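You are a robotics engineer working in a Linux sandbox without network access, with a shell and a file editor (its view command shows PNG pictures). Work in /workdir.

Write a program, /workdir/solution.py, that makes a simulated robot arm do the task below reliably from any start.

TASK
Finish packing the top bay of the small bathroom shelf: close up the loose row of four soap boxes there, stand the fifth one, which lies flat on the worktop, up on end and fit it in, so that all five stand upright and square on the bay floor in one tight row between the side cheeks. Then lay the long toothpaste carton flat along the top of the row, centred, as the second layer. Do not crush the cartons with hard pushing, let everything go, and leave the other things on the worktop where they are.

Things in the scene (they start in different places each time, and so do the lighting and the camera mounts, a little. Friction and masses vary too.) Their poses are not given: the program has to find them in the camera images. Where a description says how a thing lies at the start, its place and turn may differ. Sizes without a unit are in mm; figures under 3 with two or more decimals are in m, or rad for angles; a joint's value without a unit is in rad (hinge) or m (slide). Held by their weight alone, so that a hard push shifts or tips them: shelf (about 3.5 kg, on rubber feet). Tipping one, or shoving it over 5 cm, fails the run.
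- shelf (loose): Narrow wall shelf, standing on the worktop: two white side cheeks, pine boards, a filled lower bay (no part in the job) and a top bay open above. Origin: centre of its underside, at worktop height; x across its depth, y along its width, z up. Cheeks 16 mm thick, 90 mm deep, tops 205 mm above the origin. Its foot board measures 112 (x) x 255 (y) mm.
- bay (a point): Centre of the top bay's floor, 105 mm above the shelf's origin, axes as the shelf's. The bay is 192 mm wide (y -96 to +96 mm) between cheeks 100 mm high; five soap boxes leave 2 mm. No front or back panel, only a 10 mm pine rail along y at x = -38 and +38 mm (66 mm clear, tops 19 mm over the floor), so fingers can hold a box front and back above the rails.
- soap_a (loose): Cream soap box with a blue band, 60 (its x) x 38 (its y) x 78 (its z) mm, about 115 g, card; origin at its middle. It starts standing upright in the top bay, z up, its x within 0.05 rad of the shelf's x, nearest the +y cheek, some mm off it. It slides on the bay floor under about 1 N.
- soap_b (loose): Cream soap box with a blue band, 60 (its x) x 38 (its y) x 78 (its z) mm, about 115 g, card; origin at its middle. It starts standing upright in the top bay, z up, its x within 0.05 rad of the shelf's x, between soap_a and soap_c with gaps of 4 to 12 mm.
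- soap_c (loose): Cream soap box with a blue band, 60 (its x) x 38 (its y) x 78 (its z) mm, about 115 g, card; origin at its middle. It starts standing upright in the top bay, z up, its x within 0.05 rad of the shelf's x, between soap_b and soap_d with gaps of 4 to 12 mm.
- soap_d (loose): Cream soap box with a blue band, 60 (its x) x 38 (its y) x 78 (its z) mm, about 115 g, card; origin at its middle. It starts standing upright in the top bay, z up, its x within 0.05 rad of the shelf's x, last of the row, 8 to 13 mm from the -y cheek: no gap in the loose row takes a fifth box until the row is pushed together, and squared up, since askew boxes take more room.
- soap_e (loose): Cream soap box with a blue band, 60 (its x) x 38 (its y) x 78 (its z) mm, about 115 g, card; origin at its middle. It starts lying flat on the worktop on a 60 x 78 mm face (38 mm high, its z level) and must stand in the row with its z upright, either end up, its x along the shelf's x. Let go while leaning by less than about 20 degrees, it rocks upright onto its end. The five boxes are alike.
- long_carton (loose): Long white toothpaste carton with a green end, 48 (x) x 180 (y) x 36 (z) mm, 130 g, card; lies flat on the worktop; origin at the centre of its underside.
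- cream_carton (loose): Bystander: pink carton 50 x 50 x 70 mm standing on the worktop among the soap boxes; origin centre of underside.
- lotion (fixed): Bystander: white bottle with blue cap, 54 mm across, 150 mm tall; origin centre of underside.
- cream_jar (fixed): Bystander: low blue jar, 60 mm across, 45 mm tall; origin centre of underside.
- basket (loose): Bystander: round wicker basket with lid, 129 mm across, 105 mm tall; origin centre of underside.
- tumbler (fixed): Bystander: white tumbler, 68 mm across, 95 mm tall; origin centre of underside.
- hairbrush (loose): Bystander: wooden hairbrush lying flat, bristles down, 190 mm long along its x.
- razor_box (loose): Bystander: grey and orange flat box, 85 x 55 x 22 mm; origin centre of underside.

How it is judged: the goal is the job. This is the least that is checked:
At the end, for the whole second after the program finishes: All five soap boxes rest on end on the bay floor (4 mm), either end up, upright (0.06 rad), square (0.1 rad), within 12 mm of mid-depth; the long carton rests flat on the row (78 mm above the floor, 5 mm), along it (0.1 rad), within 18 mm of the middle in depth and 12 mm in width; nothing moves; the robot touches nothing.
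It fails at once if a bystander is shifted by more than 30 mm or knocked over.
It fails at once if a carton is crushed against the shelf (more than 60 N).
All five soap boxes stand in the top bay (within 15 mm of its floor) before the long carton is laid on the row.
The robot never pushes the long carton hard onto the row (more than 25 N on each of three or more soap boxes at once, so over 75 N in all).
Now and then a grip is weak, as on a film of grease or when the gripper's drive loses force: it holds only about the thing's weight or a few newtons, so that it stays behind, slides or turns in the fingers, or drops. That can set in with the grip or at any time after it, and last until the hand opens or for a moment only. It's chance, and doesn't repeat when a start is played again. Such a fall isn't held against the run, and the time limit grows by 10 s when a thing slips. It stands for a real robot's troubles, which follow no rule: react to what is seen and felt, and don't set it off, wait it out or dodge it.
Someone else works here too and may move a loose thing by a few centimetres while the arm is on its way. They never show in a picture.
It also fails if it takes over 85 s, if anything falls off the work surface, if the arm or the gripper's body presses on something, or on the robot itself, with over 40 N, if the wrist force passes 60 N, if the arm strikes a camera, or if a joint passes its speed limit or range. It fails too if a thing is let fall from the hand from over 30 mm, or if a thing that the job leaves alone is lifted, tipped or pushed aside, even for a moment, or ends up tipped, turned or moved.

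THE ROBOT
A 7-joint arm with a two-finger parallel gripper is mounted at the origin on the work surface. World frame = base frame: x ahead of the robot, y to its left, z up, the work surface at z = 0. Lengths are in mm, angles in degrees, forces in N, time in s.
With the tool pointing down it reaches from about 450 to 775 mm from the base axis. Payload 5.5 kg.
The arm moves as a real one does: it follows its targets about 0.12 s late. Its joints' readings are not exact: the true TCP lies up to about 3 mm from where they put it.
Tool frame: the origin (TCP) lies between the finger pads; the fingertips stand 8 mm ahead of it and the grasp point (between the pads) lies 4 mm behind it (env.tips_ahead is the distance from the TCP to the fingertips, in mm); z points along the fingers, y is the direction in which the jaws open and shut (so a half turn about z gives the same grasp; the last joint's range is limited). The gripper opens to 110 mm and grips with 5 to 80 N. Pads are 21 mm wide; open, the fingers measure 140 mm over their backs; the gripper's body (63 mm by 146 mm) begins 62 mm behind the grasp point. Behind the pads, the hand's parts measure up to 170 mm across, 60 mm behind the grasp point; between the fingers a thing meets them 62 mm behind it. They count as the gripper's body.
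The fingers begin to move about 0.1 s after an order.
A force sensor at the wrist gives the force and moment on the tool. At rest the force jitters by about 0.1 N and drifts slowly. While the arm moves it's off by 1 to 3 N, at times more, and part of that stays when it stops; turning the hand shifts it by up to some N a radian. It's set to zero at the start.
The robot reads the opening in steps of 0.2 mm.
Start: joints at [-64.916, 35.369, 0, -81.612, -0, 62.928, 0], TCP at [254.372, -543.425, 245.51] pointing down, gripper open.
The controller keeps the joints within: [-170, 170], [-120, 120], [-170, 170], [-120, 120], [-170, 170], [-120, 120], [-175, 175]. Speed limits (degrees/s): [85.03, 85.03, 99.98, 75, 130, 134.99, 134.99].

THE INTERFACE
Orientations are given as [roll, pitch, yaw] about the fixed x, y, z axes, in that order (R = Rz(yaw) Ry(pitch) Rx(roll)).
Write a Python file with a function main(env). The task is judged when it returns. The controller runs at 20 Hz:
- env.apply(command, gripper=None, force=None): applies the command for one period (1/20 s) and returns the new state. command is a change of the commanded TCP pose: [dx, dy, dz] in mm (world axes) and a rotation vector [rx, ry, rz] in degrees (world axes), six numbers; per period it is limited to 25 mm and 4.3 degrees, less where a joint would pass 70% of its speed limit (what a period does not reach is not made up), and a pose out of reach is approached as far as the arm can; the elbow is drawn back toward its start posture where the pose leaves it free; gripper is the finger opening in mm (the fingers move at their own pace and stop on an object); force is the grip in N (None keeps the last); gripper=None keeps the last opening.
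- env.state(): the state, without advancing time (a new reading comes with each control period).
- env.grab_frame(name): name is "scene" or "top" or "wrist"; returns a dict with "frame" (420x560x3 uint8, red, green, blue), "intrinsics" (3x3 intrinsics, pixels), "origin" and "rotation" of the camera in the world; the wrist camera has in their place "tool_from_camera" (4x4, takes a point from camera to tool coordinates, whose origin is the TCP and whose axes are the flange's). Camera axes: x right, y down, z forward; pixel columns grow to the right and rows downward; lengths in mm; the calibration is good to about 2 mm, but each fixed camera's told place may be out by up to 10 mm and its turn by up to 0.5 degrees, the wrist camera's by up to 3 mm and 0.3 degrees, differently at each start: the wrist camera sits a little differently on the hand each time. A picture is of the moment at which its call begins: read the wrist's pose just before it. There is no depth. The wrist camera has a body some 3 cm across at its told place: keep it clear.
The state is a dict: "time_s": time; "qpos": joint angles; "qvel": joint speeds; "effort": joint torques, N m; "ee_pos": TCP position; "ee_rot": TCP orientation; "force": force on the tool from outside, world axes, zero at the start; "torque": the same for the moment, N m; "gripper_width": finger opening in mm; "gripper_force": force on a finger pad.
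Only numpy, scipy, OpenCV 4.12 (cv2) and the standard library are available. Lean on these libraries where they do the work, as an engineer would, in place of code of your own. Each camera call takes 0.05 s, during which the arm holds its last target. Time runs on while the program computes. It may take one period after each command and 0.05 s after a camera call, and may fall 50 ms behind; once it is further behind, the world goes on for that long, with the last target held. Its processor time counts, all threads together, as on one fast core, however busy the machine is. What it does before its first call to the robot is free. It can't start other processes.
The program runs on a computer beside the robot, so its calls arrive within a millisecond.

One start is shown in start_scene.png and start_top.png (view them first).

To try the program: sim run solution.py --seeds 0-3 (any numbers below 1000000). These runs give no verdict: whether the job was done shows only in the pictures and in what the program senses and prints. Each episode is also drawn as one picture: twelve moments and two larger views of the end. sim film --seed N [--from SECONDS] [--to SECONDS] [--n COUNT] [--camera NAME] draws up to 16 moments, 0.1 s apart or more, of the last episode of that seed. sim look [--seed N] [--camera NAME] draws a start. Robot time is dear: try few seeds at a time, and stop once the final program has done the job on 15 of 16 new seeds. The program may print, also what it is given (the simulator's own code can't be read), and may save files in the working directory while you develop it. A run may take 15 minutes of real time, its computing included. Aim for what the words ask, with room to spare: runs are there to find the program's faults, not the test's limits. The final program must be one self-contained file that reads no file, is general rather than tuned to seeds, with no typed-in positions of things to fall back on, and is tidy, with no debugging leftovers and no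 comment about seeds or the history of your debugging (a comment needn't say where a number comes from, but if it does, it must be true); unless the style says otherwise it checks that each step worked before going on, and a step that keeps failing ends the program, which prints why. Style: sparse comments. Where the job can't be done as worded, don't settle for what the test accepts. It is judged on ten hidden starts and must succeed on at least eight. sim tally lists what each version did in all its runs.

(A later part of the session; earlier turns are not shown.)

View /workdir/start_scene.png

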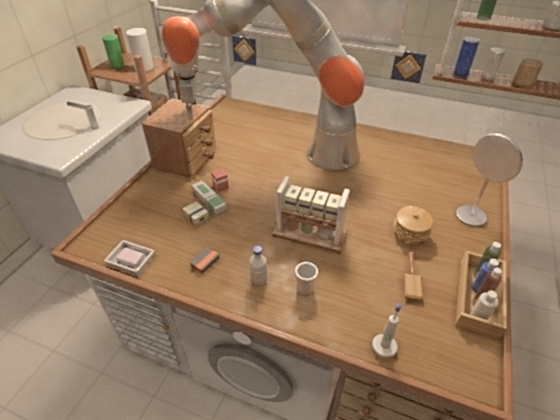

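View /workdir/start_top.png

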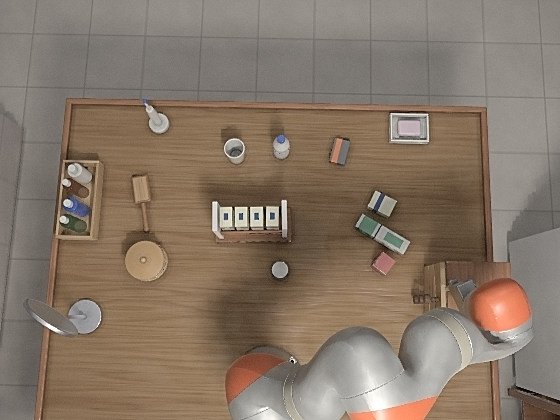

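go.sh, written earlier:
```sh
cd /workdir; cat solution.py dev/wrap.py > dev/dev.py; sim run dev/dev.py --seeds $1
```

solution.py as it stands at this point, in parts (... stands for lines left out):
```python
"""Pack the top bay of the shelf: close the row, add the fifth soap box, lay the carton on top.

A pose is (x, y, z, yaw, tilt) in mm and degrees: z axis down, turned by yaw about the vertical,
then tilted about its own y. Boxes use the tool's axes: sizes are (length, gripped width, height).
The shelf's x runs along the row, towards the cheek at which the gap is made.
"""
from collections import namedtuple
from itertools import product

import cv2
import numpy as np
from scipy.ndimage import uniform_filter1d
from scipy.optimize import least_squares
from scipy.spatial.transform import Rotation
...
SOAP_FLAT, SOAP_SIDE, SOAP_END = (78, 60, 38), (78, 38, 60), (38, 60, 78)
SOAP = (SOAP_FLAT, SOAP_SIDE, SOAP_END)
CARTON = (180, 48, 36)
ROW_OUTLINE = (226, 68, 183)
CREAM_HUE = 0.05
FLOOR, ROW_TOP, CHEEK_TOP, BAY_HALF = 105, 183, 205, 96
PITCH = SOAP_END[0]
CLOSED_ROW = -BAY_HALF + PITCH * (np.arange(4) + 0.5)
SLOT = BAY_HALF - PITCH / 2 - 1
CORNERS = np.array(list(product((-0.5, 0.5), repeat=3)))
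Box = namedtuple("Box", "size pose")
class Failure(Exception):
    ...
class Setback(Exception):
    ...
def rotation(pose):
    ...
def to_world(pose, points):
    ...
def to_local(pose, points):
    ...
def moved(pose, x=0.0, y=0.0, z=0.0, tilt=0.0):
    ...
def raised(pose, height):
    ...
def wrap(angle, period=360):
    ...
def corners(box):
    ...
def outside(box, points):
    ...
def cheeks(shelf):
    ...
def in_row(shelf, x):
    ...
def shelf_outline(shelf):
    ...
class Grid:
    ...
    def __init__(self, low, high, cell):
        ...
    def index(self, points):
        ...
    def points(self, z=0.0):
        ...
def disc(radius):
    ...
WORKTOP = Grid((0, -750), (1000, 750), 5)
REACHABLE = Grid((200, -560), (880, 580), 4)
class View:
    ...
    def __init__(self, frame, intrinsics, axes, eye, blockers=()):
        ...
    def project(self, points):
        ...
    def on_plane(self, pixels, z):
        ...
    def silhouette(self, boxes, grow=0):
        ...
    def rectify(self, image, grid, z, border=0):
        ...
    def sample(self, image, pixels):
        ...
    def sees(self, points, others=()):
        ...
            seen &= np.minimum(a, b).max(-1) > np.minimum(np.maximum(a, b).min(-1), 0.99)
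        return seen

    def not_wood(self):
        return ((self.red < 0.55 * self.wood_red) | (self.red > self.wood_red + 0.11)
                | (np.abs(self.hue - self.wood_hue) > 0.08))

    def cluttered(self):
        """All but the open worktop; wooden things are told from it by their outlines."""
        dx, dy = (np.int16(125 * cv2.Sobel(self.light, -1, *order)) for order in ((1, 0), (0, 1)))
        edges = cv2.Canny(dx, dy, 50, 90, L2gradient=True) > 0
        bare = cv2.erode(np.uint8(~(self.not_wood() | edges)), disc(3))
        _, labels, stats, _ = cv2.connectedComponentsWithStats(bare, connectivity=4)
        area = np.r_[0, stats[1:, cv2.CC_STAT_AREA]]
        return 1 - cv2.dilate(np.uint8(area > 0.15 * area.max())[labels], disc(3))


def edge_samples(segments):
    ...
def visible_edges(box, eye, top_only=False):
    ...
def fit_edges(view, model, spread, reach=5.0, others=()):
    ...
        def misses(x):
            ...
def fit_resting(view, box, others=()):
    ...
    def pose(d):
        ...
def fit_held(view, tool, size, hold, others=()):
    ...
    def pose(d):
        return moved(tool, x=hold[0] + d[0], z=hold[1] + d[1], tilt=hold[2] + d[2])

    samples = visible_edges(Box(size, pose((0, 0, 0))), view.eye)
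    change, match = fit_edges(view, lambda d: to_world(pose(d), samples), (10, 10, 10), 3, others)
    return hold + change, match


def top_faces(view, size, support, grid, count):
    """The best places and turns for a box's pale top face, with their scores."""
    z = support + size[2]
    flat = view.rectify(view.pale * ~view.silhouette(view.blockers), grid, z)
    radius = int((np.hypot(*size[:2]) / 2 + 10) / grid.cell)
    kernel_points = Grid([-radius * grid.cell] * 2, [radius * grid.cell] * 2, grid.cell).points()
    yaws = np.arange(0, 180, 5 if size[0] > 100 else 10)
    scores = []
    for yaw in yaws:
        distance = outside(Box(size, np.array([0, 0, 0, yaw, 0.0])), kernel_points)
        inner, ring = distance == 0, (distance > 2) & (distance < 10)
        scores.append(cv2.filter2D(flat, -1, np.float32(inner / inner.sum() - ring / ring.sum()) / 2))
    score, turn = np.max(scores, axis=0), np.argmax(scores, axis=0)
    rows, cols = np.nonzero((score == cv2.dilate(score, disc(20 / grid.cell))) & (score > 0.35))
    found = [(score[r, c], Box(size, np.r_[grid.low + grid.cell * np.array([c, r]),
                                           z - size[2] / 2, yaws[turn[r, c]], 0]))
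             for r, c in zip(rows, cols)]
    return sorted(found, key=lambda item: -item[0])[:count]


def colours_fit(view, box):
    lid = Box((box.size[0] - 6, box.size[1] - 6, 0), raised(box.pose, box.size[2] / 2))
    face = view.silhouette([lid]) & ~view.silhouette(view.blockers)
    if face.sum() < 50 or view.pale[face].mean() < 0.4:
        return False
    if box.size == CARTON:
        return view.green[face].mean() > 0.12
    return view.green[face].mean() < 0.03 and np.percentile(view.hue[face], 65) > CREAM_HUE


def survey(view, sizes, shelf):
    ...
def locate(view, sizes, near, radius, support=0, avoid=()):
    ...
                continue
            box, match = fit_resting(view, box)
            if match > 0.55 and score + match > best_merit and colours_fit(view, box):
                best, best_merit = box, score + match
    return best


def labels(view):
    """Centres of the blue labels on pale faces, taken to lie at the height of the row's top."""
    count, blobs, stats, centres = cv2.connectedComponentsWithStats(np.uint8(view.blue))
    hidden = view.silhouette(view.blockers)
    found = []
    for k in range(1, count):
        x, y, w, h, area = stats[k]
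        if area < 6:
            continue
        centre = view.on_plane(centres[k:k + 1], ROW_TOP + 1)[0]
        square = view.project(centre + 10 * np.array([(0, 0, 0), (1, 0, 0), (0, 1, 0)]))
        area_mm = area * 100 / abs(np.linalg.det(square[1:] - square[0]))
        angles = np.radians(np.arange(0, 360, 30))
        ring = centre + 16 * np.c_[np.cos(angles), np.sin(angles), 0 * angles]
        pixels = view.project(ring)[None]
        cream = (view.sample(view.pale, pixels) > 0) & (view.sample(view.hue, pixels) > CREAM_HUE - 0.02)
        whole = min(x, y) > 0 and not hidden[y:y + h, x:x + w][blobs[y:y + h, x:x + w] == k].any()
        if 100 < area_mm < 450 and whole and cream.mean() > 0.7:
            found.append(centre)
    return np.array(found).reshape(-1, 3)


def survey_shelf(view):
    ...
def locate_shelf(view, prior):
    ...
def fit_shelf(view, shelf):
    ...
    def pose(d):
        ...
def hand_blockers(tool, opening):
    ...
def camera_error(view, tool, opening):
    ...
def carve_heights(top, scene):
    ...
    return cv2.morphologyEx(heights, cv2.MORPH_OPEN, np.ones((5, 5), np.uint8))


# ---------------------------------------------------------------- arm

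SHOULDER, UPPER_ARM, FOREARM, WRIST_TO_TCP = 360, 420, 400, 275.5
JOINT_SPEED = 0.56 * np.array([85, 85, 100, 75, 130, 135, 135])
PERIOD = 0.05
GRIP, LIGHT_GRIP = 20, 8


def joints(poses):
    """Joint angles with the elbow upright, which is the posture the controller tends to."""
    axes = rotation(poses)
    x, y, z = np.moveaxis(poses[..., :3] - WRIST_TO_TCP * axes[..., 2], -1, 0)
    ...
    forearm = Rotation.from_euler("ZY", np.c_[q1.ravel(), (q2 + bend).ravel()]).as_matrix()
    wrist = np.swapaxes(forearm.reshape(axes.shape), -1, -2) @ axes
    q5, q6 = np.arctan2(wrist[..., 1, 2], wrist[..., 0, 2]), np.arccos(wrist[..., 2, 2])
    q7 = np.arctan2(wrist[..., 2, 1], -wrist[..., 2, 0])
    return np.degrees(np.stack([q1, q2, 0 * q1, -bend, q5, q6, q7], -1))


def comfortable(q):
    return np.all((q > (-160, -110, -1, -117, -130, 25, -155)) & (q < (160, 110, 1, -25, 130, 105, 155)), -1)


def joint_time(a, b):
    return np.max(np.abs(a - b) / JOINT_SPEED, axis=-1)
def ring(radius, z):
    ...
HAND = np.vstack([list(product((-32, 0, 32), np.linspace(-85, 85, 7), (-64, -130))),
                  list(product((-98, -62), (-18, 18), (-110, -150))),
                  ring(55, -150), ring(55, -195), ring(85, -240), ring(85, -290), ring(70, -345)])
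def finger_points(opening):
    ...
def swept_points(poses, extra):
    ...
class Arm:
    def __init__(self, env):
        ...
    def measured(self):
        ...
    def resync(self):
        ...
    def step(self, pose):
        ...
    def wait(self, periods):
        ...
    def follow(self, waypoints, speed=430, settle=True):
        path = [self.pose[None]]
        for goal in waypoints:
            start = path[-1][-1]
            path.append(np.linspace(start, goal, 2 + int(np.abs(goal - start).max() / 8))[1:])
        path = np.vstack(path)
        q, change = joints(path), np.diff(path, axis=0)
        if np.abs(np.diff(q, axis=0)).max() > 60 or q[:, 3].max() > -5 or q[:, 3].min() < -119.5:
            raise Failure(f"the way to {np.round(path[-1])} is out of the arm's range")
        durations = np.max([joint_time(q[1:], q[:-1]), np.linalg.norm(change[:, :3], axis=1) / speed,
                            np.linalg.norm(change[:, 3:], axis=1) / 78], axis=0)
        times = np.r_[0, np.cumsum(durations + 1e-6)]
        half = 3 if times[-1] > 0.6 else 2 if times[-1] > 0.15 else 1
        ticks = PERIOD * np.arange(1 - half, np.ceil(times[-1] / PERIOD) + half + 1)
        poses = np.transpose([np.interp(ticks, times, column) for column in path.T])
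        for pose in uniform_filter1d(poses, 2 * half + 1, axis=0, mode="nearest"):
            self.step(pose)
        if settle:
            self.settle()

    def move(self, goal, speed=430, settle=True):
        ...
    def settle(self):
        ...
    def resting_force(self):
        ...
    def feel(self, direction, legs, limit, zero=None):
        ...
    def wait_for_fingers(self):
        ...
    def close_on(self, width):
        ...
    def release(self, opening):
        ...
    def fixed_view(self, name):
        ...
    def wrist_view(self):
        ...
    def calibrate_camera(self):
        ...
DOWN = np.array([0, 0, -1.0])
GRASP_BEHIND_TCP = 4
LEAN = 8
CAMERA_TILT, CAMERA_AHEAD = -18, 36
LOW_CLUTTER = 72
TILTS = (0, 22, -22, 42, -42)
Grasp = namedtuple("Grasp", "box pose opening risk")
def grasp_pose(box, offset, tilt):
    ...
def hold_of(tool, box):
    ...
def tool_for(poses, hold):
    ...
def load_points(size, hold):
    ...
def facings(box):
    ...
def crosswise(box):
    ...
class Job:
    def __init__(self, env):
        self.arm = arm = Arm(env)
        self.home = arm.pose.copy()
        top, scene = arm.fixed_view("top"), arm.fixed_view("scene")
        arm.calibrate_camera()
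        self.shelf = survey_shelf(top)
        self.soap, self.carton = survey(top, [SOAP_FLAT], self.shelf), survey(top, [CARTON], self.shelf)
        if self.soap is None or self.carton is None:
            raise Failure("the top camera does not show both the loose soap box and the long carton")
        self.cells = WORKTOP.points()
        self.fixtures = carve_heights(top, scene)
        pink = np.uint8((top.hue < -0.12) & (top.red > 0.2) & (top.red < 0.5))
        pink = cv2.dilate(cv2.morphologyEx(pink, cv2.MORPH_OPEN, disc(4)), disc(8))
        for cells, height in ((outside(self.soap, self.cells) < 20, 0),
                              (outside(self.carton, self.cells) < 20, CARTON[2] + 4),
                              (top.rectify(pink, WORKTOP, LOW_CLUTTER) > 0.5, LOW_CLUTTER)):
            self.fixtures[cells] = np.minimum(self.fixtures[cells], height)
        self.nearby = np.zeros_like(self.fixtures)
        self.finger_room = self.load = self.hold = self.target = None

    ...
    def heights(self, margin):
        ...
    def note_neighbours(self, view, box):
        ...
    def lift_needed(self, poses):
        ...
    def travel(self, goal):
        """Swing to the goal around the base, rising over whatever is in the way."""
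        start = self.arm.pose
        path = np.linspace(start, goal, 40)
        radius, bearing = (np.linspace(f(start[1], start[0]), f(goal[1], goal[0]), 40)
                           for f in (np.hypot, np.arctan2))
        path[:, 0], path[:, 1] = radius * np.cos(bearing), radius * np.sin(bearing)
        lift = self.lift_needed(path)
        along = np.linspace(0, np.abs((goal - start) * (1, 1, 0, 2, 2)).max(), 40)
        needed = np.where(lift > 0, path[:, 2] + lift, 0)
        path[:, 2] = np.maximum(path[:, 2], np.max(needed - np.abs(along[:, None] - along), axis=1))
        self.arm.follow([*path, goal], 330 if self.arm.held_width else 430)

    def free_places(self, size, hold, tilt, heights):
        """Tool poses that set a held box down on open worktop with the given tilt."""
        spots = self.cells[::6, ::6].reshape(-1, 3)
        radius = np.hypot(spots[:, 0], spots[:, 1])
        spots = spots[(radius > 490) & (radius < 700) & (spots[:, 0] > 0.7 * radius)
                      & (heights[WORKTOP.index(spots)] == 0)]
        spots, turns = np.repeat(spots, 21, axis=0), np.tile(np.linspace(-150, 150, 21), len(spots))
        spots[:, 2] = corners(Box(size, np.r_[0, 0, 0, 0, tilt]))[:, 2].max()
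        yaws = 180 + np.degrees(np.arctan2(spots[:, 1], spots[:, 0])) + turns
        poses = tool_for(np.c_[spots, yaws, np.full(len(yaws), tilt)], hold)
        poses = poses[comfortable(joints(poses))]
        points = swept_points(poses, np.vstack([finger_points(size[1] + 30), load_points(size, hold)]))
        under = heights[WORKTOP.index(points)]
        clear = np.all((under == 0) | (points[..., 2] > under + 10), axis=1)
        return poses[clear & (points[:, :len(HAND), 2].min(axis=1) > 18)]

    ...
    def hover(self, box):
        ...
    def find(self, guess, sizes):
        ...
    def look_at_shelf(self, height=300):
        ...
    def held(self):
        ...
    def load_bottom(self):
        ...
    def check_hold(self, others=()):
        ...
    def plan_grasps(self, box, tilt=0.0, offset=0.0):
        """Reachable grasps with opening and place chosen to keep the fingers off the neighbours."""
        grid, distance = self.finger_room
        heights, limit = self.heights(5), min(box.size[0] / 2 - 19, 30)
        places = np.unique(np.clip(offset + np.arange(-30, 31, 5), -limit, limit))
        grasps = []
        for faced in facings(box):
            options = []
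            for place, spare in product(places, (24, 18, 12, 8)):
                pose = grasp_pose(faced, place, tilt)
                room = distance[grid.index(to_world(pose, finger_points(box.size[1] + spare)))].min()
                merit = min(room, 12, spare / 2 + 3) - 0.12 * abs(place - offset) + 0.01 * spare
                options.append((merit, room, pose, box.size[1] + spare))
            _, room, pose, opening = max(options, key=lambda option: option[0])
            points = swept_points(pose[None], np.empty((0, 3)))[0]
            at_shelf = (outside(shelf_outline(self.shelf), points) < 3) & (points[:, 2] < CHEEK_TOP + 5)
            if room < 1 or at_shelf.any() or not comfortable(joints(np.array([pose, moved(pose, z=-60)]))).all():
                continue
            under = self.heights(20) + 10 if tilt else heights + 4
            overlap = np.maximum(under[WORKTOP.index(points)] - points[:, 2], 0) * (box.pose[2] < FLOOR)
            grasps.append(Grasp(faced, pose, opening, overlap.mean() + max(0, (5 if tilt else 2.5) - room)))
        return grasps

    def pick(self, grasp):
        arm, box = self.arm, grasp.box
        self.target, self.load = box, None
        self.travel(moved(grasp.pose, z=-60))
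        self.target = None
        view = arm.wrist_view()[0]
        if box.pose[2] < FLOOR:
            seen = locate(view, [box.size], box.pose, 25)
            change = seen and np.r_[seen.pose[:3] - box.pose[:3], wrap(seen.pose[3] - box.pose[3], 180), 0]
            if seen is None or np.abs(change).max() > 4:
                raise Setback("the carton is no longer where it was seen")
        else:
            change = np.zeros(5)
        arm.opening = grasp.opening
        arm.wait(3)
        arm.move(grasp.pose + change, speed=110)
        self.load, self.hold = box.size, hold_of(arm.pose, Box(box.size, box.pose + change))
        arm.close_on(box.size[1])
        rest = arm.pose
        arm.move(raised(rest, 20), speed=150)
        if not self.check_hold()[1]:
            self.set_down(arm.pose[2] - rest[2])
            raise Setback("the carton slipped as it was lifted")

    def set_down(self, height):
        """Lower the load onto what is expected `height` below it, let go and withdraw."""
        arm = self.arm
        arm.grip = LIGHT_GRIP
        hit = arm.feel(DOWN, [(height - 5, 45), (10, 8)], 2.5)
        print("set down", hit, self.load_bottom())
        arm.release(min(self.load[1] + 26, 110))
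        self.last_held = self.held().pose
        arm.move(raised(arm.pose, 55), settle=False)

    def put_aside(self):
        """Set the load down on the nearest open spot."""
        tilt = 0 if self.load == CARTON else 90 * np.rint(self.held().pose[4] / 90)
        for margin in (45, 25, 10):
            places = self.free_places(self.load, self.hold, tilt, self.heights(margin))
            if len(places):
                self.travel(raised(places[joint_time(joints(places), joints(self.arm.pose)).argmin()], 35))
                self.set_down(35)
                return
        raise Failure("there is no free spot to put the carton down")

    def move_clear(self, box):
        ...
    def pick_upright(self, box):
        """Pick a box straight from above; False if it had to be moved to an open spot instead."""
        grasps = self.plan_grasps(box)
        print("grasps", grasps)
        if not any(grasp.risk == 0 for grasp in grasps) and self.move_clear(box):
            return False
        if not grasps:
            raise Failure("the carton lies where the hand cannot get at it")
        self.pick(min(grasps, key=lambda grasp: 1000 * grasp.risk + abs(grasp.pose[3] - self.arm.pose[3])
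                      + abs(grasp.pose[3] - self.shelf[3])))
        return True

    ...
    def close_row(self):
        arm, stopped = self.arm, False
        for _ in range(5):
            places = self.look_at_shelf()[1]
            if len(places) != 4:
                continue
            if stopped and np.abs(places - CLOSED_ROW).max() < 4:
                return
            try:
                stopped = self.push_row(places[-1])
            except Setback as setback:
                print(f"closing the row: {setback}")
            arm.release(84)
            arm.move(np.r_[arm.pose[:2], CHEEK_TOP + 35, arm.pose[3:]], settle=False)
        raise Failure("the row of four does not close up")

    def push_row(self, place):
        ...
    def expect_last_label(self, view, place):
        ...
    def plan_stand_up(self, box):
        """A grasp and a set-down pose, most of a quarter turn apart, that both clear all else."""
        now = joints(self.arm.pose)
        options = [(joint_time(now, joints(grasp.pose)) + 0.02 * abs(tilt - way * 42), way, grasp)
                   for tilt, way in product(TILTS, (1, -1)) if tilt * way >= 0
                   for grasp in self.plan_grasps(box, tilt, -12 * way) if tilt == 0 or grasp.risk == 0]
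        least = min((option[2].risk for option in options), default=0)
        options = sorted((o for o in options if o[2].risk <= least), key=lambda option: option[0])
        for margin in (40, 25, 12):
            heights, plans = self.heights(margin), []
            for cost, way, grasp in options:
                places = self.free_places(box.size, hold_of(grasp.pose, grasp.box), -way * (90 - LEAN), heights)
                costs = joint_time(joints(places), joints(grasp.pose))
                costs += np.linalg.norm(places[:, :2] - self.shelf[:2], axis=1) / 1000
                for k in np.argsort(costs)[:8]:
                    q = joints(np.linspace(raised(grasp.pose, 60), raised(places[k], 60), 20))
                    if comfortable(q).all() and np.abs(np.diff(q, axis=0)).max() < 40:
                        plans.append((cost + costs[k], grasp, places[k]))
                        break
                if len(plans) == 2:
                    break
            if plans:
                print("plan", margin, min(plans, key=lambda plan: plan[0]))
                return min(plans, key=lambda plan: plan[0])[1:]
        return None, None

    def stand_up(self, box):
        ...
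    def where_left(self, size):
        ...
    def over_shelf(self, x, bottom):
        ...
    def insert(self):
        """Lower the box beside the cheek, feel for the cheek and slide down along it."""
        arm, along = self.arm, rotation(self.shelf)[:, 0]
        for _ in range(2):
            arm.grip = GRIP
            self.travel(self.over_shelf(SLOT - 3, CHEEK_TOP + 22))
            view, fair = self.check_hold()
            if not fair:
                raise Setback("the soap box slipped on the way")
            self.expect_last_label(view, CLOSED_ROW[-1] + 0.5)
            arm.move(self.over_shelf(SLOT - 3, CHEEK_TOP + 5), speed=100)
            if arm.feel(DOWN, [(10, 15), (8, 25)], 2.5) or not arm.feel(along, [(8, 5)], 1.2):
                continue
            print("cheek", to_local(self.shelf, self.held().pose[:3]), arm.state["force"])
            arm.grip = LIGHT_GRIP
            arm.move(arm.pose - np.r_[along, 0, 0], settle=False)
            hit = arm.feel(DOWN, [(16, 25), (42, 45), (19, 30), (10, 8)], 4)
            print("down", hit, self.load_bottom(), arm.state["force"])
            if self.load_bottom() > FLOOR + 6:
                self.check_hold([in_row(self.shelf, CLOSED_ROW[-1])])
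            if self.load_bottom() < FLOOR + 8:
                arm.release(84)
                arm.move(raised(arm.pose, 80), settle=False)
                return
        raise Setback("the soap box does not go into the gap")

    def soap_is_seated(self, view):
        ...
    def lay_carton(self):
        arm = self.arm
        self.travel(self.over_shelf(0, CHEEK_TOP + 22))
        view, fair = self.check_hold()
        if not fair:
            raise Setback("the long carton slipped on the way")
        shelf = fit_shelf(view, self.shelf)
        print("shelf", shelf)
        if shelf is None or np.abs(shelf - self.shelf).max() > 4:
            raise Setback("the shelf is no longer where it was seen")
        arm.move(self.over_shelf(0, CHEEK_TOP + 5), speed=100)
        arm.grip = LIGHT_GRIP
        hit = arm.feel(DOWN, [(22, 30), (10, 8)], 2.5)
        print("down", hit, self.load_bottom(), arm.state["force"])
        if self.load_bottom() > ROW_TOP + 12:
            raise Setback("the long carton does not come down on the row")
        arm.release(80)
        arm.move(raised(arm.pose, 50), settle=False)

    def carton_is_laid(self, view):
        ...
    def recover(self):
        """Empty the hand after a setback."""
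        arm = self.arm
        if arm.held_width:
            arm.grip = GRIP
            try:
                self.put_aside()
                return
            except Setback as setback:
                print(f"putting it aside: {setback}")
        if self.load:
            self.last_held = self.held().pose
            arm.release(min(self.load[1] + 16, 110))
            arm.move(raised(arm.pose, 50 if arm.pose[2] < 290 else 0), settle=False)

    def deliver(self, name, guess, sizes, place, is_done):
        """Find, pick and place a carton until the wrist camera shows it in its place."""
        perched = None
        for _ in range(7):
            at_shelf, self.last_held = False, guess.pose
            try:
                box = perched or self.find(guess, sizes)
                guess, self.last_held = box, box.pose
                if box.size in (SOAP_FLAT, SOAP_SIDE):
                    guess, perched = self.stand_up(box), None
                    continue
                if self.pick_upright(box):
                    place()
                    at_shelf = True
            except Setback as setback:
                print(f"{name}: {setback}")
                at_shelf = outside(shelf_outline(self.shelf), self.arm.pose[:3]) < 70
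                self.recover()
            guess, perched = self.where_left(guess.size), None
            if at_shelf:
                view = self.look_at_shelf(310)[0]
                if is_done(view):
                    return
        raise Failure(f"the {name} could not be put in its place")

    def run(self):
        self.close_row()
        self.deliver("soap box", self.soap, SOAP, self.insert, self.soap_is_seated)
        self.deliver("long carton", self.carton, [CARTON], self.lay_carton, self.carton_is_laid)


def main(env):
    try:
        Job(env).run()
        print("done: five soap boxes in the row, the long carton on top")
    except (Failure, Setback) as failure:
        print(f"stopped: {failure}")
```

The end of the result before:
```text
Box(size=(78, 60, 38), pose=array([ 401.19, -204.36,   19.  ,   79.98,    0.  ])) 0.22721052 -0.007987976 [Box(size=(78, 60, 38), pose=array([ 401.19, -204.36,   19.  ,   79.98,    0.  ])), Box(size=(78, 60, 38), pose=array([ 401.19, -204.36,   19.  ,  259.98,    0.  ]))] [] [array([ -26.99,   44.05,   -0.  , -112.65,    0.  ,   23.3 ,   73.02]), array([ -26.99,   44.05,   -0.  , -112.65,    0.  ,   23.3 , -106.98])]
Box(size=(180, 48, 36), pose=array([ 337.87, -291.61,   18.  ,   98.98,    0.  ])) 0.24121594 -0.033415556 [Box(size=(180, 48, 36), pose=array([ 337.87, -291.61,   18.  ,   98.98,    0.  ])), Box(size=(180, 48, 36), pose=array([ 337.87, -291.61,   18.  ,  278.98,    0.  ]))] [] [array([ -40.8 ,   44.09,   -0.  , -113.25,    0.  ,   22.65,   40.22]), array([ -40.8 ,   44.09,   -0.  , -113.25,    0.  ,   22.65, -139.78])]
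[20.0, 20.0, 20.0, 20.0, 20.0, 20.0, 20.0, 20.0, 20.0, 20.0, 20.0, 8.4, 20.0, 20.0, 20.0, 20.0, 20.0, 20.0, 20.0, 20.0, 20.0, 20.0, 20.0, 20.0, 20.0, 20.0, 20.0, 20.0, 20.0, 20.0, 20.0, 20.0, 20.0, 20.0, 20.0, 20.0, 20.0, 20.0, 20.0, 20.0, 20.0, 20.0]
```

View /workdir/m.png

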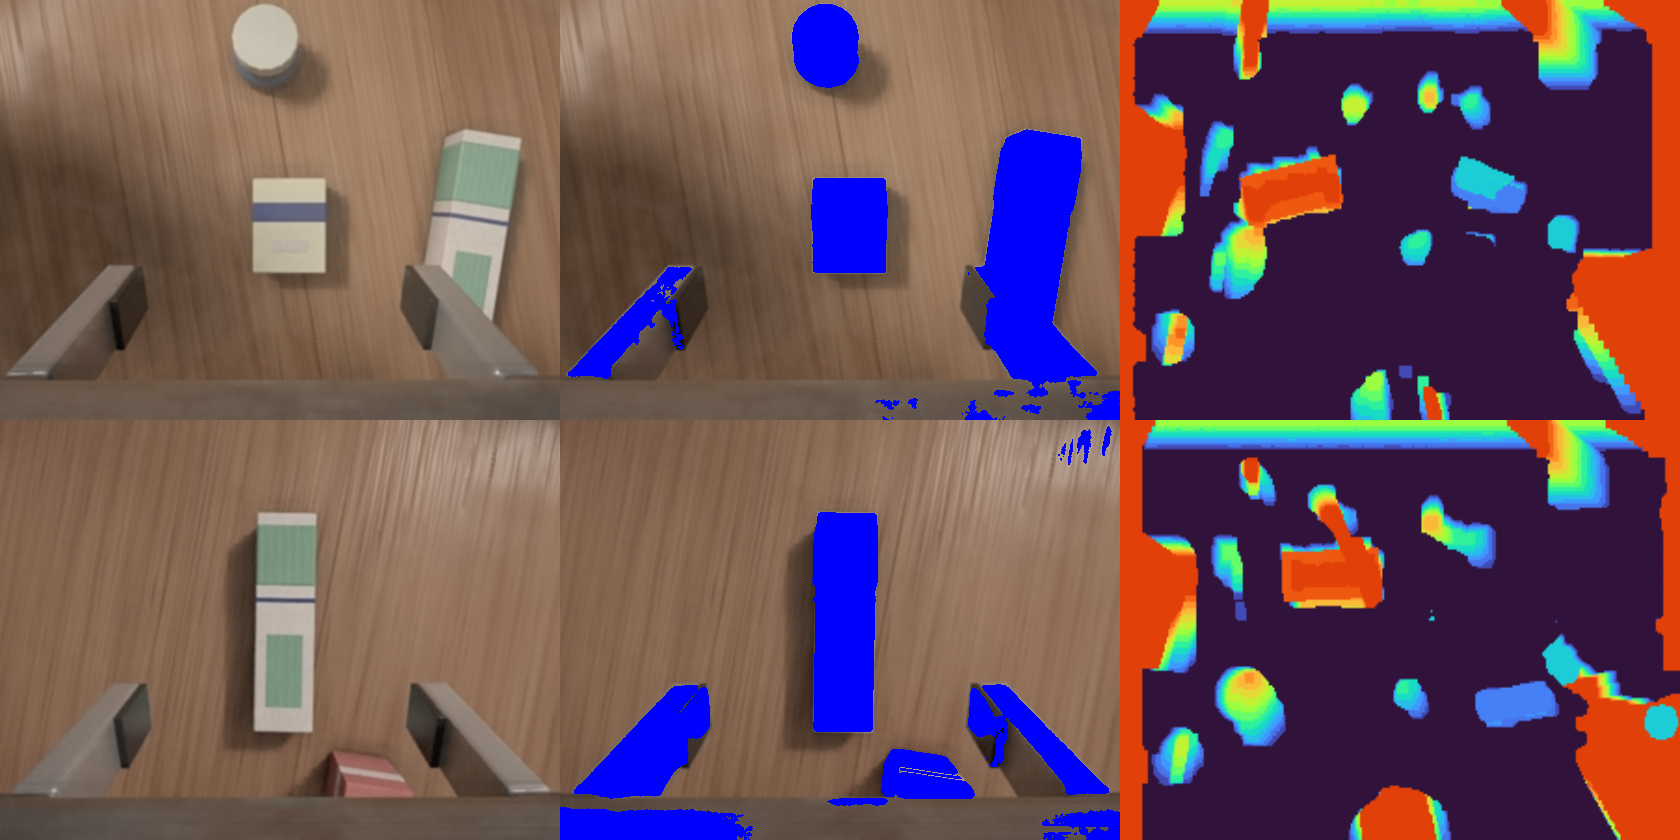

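```bash
cd /workdir; python3 - <<'E'
s=open('solution.py').read()
def rep(a,b,n=1):
    global s
    assert s.count(a)>=1,a
    s=s.replace(a,b)
def between(a,b,new):
    global s
    i=s.index(a);j=s.index(b,i);s=s[:i]+new+s[j:]
between("def comfortable","def ring",'''def comfortable(poses):
    q = joints(poses)
    return np.all((q > (-160, -110, -1, -119, -130, 14, -155)) & (q < (160, 110, 1, -22, 130, 105, 155)), -1)


def move_time(a, b, speed=TRAVEL_SPEED):
    joint = np.max(np.abs(joints(a) - joints(b)) / JOINT_SPEED, axis=-1)
    return np.max([joint, np.linalg.norm((a - b)[..., :3], axis=-1) / speed,
                   np.linalg.norm((a - b)[..., 3:], axis=-1) / TURN_SPEED], axis=0)


''')
rep("PERIOD = 0.05\n","TRAVEL_SPEED, CARRY_SPEED, TURN_SPEED = 430, 330, 78\nPERIOD = 0.05\n")
rep("speed=430","speed=TRAVEL_SPEED");rep("330 if self.arm.held_width else 430","CARRY_SPEED if self.arm.held_width else TRAVEL_SPEED")
rep("q, change = joints(path), np.diff(path, axis=0)","q = joints(path)")
between("        durations = np.max([joint_time","        half = 3","        times = np.r_[0, np.cumsum(move_time(path[1:], path[:-1], speed) + 1e-6)]\n")
rep("q[:, 3].min() < -119.5","q[:, 3].min() < -122")
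rep("poses[comfortable(joints(poses))]","poses[comfortable(poses)]")
rep("comfortable(joints(np.array([pose, moved(pose, z=-60)])))","comfortable(np.array([pose, moved(pose, z=-60)]))")
rep("joint_time(joints(places), joints(self.arm.pose))","move_time(places, self.arm.pose)")
rep("        now = joints(self.arm.pose)\n","")
rep("joint_time(now, joints(grasp.pose))","move_time(self.arm.pose, grasp.pose)")
rep("joint_time(joints(places), joints(grasp.pose))","move_time(places, grasp.pose)")
rep("self.shelf[:2], axis=1) / 1000","self.shelf[:2], axis=1) / 1000\n                costs += np.abs(wrap(places[:, 3] - self.shelf[3], 180)) / 200")
rep('''q = joints(np.linspace(raised(grasp.pose, 60), raised(places[k], 60), 20))
                    if comfortable(q).all() and np.abs(np.diff(q, axis=0)).max() < 40:''','''path = np.linspace(raised(grasp.pose, 60), raised(places[k], 60), 20)
                    if comfortable(path).all() and np.abs(np.diff(joints(path), axis=0)).max() < 40:''')
rep("& (heights[WORKTOP.index(spots)] == 0)]","& (heights[WORKTOP.index(spots)] == 0) & (outside(shelf_outline(self.shelf), spots) > 110)]")
between("    def hover","    def find",'''    def turn_cost(self, yaw):
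        return abs(yaw - self.arm.pose[3]) + 0.8 * abs(yaw - self.shelf[3])

    def hover(self, box):
        """Look straight down on a box."""
        self.arm.opening, self.target = 110, box
        yaw = min((faced.pose[3] for faced in facings(box)), key=self.turn_cost)
        pose = moved(np.r_[box.pose[:2], box.pose[2] + 170, yaw, 0], x=CAMERA_AHEAD, tilt=CAMERA_TILT)
        pose[2] += max(self.lift_needed(pose[None])[0], 0)
        home = np.r_[600 * pose[:2] / np.hypot(*pose[:2]), pose[2:]]
        poses = np.linspace(pose, home, 30)
        self.travel(poses[np.argmax(comfortable(poses))])
        self.target = None
        return self.arm.wrist_view()[0]

''')
rep('''1000 * grasp.risk + abs(grasp.pose[3] - self.arm.pose[3])
                      + abs(grasp.pose[3] - self.shelf[3])))''','''1000 * grasp.risk + self.turn_cost(grasp.pose[3])))''')
rep('''        arm.release(min(self.load[1] + 26, 110))
        self.last_held = self.held().pose
        arm.move(raised(arm.pose, 55), settle=False)
''','''        self.let_go(55)

    def let_go(self, rise):
        self.last_held = self.held().pose
        self.arm.release(min(self.load[1] + 22, 110))
        self.load = None
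        self.arm.move(raised(self.arm.pose, rise), settle=False)
''')
rep('''                arm.release(84)
                arm.move(raised(arm.pose, 80), settle=False)
''','''                self.let_go(80)
''')
rep('''        arm.release(80)
        arm.move(raised(arm.pose, 50), settle=False)
''','''        self.let_go(50)
''')
rep('''            self.last_held = self.held().pose
            arm.release(min(self.load[1] + 16, 110))
            arm.move(raised(arm.pose, 50 if arm.pose[2] < 290 else 0), settle=False)
''','''            self.let_go(40)
''')
rep("self.target, self.load = box, None","self.target = box")
rep("self.finger_room = self.load = self.hold = self.target = None","self.finger_room = self.load = self.hold = self.target = self.last_held = None")
rep("for _ in range(2):\n            arm.grip = GRIP","for start in (SLOT, SLOT - 3.5):\n            arm.grip = GRIP")
rep("self.over_shelf(SLOT - 3, CHEEK_TOP + 22)","self.over_shelf(start, CHEEK_TOP + 16)")
rep("self.over_shelf(SLOT - 3, CHEEK_TOP + 5), speed=100)","self.over_shelf(start, CHEEK_TOP + 5), speed=100, settle=False)")
rep("arm.feel(along, [(8, 5)], 1.2)","arm.feel(along, [(SLOT + 5.5 - start, 5)], 1.2)")
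rep("[(16, 25), (42, 45), (19, 30), (10, 8)]","[(16, 25), (42, 45), (24, 30), (10, 8)]")
# perched search
between("def top_faces","def colours_fit",'''def top_faces(view, size, support, grid, count, by_outline=False):
    """The best places and turns for a box's top face, by its paleness or its outline, with scores."""
    z = support + size[2]
    image = np.exp(-cv2.distanceTransform(np.uint8(~view.edges), cv2.DIST_L2, 3) / 3) if by_outline else view.pale
    flat = view.rectify(image * ~view.silhouette(view.blockers), grid, z)
    radius = grid.cell * int((np.hypot(*size[:2]) / 2 + 10) / grid.cell)
    kernel_points = Grid([-radius] * 2, [radius] * 2, grid.cell).points()
    yaws = np.arange(0, 180, 5 if size[0] > 100 or by_outline else 10)
    scores = []
    for yaw in yaws:
        excess = np.max(np.abs(to_local(np.r_[0, 0, 0, yaw, 0], kernel_points))[..., :2] - np.array(size[:2]) / 2, -1)
        inner, rim, ring = excess <= 0, np.abs(excess) <= grid.cell / 2, (excess > 2) & (excess < 10)
        kernel = rim / rim.sum() if by_outline else (inner / inner.sum() - ring / ring.sum()) / 2
        scores.append(cv2.filter2D(flat, -1, np.float32(kernel)))
    score, turn = np.max(scores, axis=0), np.argmax(scores, axis=0)
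    rows, cols = np.nonzero((score == cv2.dilate(score, disc(20 / grid.cell))) & (score > 0.35))
    found = [(score[r, c], Box(size, np.r_[grid.low + grid.cell * np.array([c, r]),
                                           z - size[2] / 2, yaws[turn[r, c]], 0]))
             for r, c in zip(rows, cols)]
    return sorted(found, key=lambda item: -item[0])[:count]


''')
rep('''def labels(view):''','''def locate_perched(view, sizes, shelf):
    """Pose of a carton that has come to rest on the row, on a cheek or part way into the gap."""
    grid = Grid(shelf[:2] - 200, shelf[:2] + 200, 2.5)
    best, best_match = None, 0.72
    for size in sizes:
        for support in (ROW_TOP, CHEEK_TOP - 5) + ((125, 145, 165) if size == SOAP_END else ()):
            for _, box in top_faces(view, size, support, grid, 2, by_outline=True):
                for _ in range(2):
                    samples = visible_edges(box, view.eye, top_only=support < ROW_TOP)
                    change, match = fit_edges(view, lambda d: to_world(box.pose + d, samples), (20, 20, 10, 20, 8))
                    box = Box(size, box.pose + change)
                lowest = corners(box)[:, 2].min()
                resting = (FLOOR + 6 if size == SOAP_END else 150) < lowest < CHEEK_TOP + 8
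                if (match > best_match and resting and outside(shelf_outline(shelf), box.pose[:3]) == 0
                        and colours_fit(view, box)):
                    best, best_match = box, match
    print("perched", best, best_match)
    return best


def labels(view):''')
between('''    def cluttered(self):''','''        bare =''','''    @cached_property
    def edges(self):
        dx, dy = (np.int16(125 * cv2.Sobel(self.light, -1, *order)) for order in ((1, 0), (0, 1)))
        return cv2.Canny(dx, dy, 50, 90, L2gradient=True) > 0

    def cluttered(self):
        """All but the open worktop; wooden things are told from it by their outlines."""
''')
rep("self.not_wood() | edges","self.not_wood() | self.edges")
rep("from itertools import","from functools import cached_property\nfrom itertools import")
rep("lid = Box((box.size[0] - 6, box.size[1] - 6, 0), raised(box.pose, box.size[2] / 2))","lid = Box((box.size[0] - 6, box.size[1] - 6, 0), moved(box.pose, z=-box.size[2] / 2))")
between("    def deliver","    def run",'''    def deliver(self, name, guess, sizes, place, is_done):
        """Find, pick and place a carton until the wrist camera shows it in its place."""
        box = None
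        for _ in range(8):
            box = box or self.find(guess, sizes)
            self.last_held = box.pose
            try:
                if box.size in (SOAP_FLAT, SOAP_SIDE):
                    guess, box = self.stand_up(box), None
                    continue
                if self.pick_upright(box):
                    place()
                    if is_done(self.look_at_shelf(310)[0]):
                        return
                at_shelf = self.near_shelf()
            except Setback as setback:
                print(f"{name}: {setback}")
                at_shelf = self.near_shelf()
                self.recover()
            guess, box = self.where_left(box.size), None
            if at_shelf:
                self.target = Box((255, 112, 290), raised(self.shelf, 145))
                if is_done(self.look_at_shelf(330)[0]):
                    self.target = None
                    return
                if outside(shelf_outline(self.shelf), guess.pose[:3]) < 70:
                    view = self.hover(Box(guess.size, moved(self.shelf, x=40, z=-CHEEK_TOP)))
                    box = locate_perched(view, sizes, self.shelf)
                    if box:
                        self.note_neighbours(view, box)
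        raise Failure(f"the {name} could not be put in its place")

    def near_shelf(self):
        return outside(shelf_outline(self.shelf), self.arm.pose[:3]) < 70

''')
rep('''        grasps = self.plan_grasps(box)
        print("grasps", grasps)
''','''        grasps = self.plan_grasps(box)
        print("grasps", box.pose, [(g.opening, round(float(g.risk), 1)) for g in grasps])
''')
rep('''print("plan", margin, min(plans, key=lambda plan: plan[0]))''','''c, g, p = min(plans, key=lambda plan: plan[0]); print("plan", margin, round(c, 1), g.pose, g.opening, g.risk, p)''')
open('solution.py','w').write(s)
E
bash dev/go.sh 1,3,4,5
```

```text
seed 1: ran (68.77 s, 1.62 s of it while the program computed)
  peaks (forces smoothed over 0.04 s; joint_speed as a share of its limit): {'wrist_N': 15.09, 'joint_speed': 0.64}
  printed:
    /workdir/dev/dev.py:720: RuntimeWarning: overflow encountered in multiply
      self.finger_room = grid, grid.cell * cv2.distanceTransform(np.uint8(~taken), cv2.DIST_L2, 5)
    3.3 shelf [548.1 290.3   0.  282.6   0. ] [-71.2 -23.4  19.8  67.6]
    4.0 labels [67.4  0.5]
    7.9 push True [  37.9   -0.  -154. ] [-0.2 -5.4  0.9]
    9.3 shelf [547.7 290.5   0.  282.4   0. ] [-76.5 -38.1   0.   38.2]
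    18.1 hold [-0.  0. -0.] [0.6 1.1 0.8] 0.9534883720930233 19.967001378536224
    21.5 set down True 0.28283774680782514
    23.2 plan 25 6.0 [567.2 -10.1  19.3 254.7 -22. ] 84 0.0 [539.4  31.   51.7 123.2  60. ]
    29.3 hold [-9.6  4.2 22. ] [-9.5  4.4 21.9] 1.0 19.993221759796143
    33.8 set down True 0.12255203019155658
    36.2 grasps [544.1  25.9  39.  123.4   0. ] [(84, 0.0), (84, 0.0)]
    39.3 hold [-0. 15.  0.] [ 0.4 15.1 -0.7] 0.875 19.967708587646484
    42.2 hold [ 0.4 15.   0. ] [ 0.7 17.2  0.1] 0.9479166666666666 19.967813193798065
    42.2 labels [38.1 -0.9]
    44.7 cheek [  79.1    0.  -231. ] [-3.8  7.8 -0.4]
    48.8 down False 99.99999999999977 [-3.4  4.6  1. ]
    50.3 shelf [548.3 290.3   0.  282.7   0. ] [-76.7 -38.3  -0.2  38.   76.6]
    50.3 seated [-0.8  1.5 -0.8] 1.0 True
    52.2 grasps [ 551.1 -243.    18.    70.8    0. ] [(72, 0.2), (72, 0.2)]
    55.5 hold [-0. -1.  0.] [-0.2 10.5 -1.1] 0.9615384615384616 19.999127089977264
    55.8 rehold [-0.2 10.5 -1.1] 0.9615384615384616
    56.3 set down True 0.22021126864528284
    56.9 long carton: the carton slipped as it was lifted
    58.0 grasps [ 551.2 -242.9   18.    71.     0. ] [(72, 0.0), (72, 0.0)]
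    61.3 hold [ 0. -1. -0.] [-0.3 -2.2 -1.4] 0.9142857142857143 19.97545212507248
    64.1 hold [-0.3 -1.  -0. ] [-0.4 -1.6 -1.9] 0.9027777777777778 19.975549578666687
    64.1 shelf [548.3 290.3   0.  282.6   0. ]
    66.3 down True 183.35520934248737 [-5.2  1.8 13.2]
    67.4 shelf [548.2 290.2   0.  282.6   0. ] []
    67.4 laid [0.3 1.5 0. ] -0.7388796488606886 0.7207207207207207
    67.4 done: five soap boxes in the row, the long carton on top
    /workdir/dev/d/r009.pk
seed 3: ran (45.39 s, 0.69 s of it while the program computed)
  peaks (forces smoothed over 0.04 s; joint_speed as a share of its limit): {'wrist_N': 14.84, 'joint_speed': 0.65}; upsets: ['soap_e was moved 25 mm at 1.0 s']
  printed:
    3.1 shelf [632.  185.9   0.  272.3   0. ] [-70.9 -23.5  20.8  66.7]
    3.7 labels [66.6  0.8]
    7.6 push True [  37.9    0.  -154. ] [ -0.5 -11.   -0.6]
    9.0 shelf [631.9 185.9   0.  272.3   0. ] [-76.5 -38.3  -0.1  38. ]
    11.2 plan 40 2.4 [ 505.8 -332.7   20.   214.7   42. ] 84 0.0 [570.  -59.7  50.6 264.  -40. ]
    14.9 hold [  6.2   7.  -42. ] [  6.9   7.7 -41.9] 0.9285714285714286 19.975586235523224
    18.6 set down True 0.19440773941565226
    20.1 grasps [569.8 -65.2  39.   83.5   0. ] [(84, 0.0), (84, 0.0)]
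    24.0 hold [ 0. 15.  0.] [ 0.4 15.8  0.3] 0.9375 19.982484877109528
    25.7 hold [ 0.4 15.   0. ] [ 0.3 15.7  0.3] 0.9895833333333334 19.98278170824051
    25.7 labels [37.9 -0.5]
    28.0 cheek [  78.2    0.  -231. ] [-1.7  1.3 -1. ]
    31.5 down True 105.40598682556478 [-5.8 -1.9 16.2]
    32.9 shelf [631.9 186.    0.  272.3   0. ] [-76.4 -38.1   0.1  38.1  77. ]
    32.9 seated [-1.7  0.4 -2.7] 1.0 True
    35.0 grasps [ 337.9 -291.6   18.    99.     0. ] [(72, 0.0), (72, 0.0)]
    38.1 hold [ 0. -1.  0.] [-0.3 -1.6 -0.8] 0.9285714285714286 19.988146126270294
    40.9 hold [-0.3 -1.   0. ] [-0.5 -0.8 -1.6] 0.9166666666666666 19.98813897371292
    40.9 shelf [631.5 185.4   0.  272.1   0. ]
    42.9 down True 184.0660121204216 [-3.3 -2.5  9.7]
    44.1 shelf [632.5 186.2   0.  271.9   0. ] []
    44.1 laid [0.4 0.3 0. ] 0.2884307132248978 0.6875
    44.1 done: five soap boxes in the row, the long carton on top
    /workdir/dev/d/r006.pk
seed 4: ran (48.23 s, 0.78 s of it while the program computed)
  peaks (forces smoothed over 0.04 s; joint_speed as a share of its limit): {'wrist_N': 11.09, 'joint_speed': 0.67}
  printed:
    /workdir/dev/dev.py:720: RuntimeWarning: overflow encountered in multiply
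      self.finger_room = grid, grid.cell * cv2.distanceTransform(np.uint8(~taken), cv2.DIST_L2, 5)
    2.9 shelf [687.3  82.3   0.  257.9   0. ] [-71.2 -25.4  19.8  65.5]
    3.5 labels [65.5 -1.3]
    7.3 push True [  37.7   -0.  -154. ] [ 0.5 -8.6  1.2]
    8.8 shelf [687.3  82.2   0.  257.8   0. ] [-77.3 -38.8  -0.7  37.6]
    10.5 plan 40 5.3 [ 618.7 -276.5   19.3   37.3  -22. ] 84 0.0 [450.  271.2  51.7  91.   60. ]
    16.3 hold [-9.6  4.2 22. ] [-9.5  4.6 22.9] 0.88 19.987142980098724
    20.4 set down True 3.1122269523485
    23.4 grasps [450.  265.5  39.   91.    0. ] [(84, 0.0), (84, 0.8)]
    26.4 hold [-0. 15. -0.] [ 0.5 16.   0.6] 0.9479166666666666 19.957647621631622
    29.7 hold [ 0.5 15.  -0. ] [ 0.7 15.6  0.1] 0.7604166666666666 19.95767891407013
    29.7 labels [37.1 -0.3]
    32.0 cheek [  78.1   -0.  -231. ] [ 4.   3.8 -0.6]
    35.0 down True 108.86355068180688 [-1.1  0.  11.3]
    36.5 shelf [687.2  82.2   0.  257.8   0. ] [-77.2 -38.9  -0.8  37.5  76.4]
    36.5 seated [-1.6  0.3 -1.7] 1.0 True
    38.1 grasps [ 478.2 -255.3   18.   104.3    0. ] [(72, 0.7), (72, 0.7)]
    41.4 hold [-0. -1.  0.] [-0.2 -2.  -0.8] 0.9117647058823529 19.978173673152924
    43.7 hold [-0.2 -1.   0. ] [-0.7 -3.4  0.6] 0.9117647058823529 19.977685511112213
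    43.7 shelf [687.9  82.2   0.  258.1   0. ]
    45.8 down True 183.7425644051222 [ 0.5  0.1 13. ]
    46.9 shelf [687.2  82.    0.  257.7   0. ] []
    46.9 laid [0.3 1.6 0. ] -0.4742057880595212 0.7321428571428571
    46.9 done: five soap boxes in the row, the long carton on top
    /workdir/dev/d/r007.pk
seed 5: ran (66.49 s, 1.64 s of it while the program computed)
  peaks (forces smoothed over 0.04 s; joint_speed as a share of its limit): {'wrist_N': 13.56, 'joint_speed': 0.65}
  printed:
    /workdir/dev/dev.py:720: RuntimeWarning: overflow encountered in multiply
      self.finger_room = grid, grid.cell * cv2.distanceTransform(np.uint8(~taken), cv2.DIST_L2, 5)
    3.1 shelf [547.3 231.9   0.  263.4   0. ] [-70.4 -26.6  19.9  67.6]
    3.8 labels [67.9 -0.7]
    7.5 push True [  38.6   -0.  -154. ] [ -0.7 -14.    2.2]
    9.0 shelf [547.6 231.9   0.  263.2   0. ] [-75.3 -37.1   1.1  39.2]
    15.3 hold [ 0. -0. -0.] [-0.3 -0.8  0.9] 0.7045454545454546 19.990514516830444
    15.6 rehold [ 0.2 -0.2 -1.4] 0.8444444444444444
    18.8 set down True -0.14815300968464484
    20.6 plan 40 3.2 [605.4 -80.1  19.3 246.7  22. ] 84 0.0 [570.1 -28.8  51.7 267.  -60. ]
    24.7 hold [  9.6   4.2 -22. ] [ 10.1   3.  -20.2] 0.868421052631579 19.966283440589905
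    28.0 set down True -0.5460278362309694
    29.8 grasps [570.6 -35.3  39.   86.3   0. ] [(84, 0.0), (84, 0.0)]
    33.6 hold [-0. 15.  0.] [ 0.3 15.3  0.2] 0.9791666666666666 19.97735559940338
    35.3 hold [ 0.3 15.   0. ] [ 0.3 15.5  0.1] 0.9895833333333334 19.977093636989594
    35.3 labels [39.2 -0.7]
    37.9 cheek [  79.1   -0.  -231. ] [ 0.3  0.2 -0.5]
    38.7 down True 182.3459827376554 [ 0.1 -4.8 -2.3]
    38.8 hold [ 0.3 15.   0. ] [ 0.3 14.9  0.5] 0.9791666666666666 7.9866984486579895
    39.5 hold [ 0.3 15.   0. ] [ 0.2 15.6 -0.1] 0.9895833333333334 19.979639947414398
    39.5 labels [39.3 -0.6]
    42.7 cheek [  79.2   -0.  -231. ] [ 0.  -0.1 -0.4]
    46.2 down True 105.23136347578526 [-3.  -6.  13.6]
    47.6 shelf [547.7 231.7   0.  263.3   0. ] [-75.6 -37.3   0.8  39.1  77.6]
    47.6 seated [-0.1  0.5 -0.8] 0.96875 True
    49.9 grasps [ 412.9 -370.7   18.    88.3    0. ] [(72, 0.0), (72, 0.0)]
    53.1 hold [-0. -1.  0.] [ 0.2  6.4 -3.3] 0.3108108108108108 8.154423236846924
    53.4 rehold [-0.4 18.2 -1.2] 0.975
    53.6 set down True 0.6850852657183104
    54.2 long carton: the carton slipped as it was lifted
    55.3 grasps [ 413.2 -370.5   18.    88.2    0. ] [(72, 0.0), (72, 0.0)]
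    58.7 hold [ 0. -1. -0.] [ 0.1 -2.4 -0. ] 0.9411764705882353 19.98440444469452
    61.8 hold [ 0.1 -1.  -0. ] [ 0.  -1.9 -1. ] 0.9117647058823529 19.984384775161743
    61.8 shelf [546.7 232.4   0.  262.9   0. ]
    64.0 down True 183.38522580460798 [-3.7 -5.2 14.5]
    65.1 shelf [547.6 232.2   0.  263.2   0. ] []
    65.1 laid [ 0.5 -0.5  0. ] 0.15951935789337313 0.7387387387387387
    65.1 done: five soap boxes in the row, the long carton on top
    /workdir/dev/d/r008.pk
seed 1 drawn, picture: /workdir/pics/film_10_1.png
seed 3 drawn, picture: /workdir/pics/film_10_3.png
seed 4 drawn, picture: /workdir/pics/film_10_4.png
seed 5 drawn, picture: /workdir/pics/film_10_5.png
4 run
```

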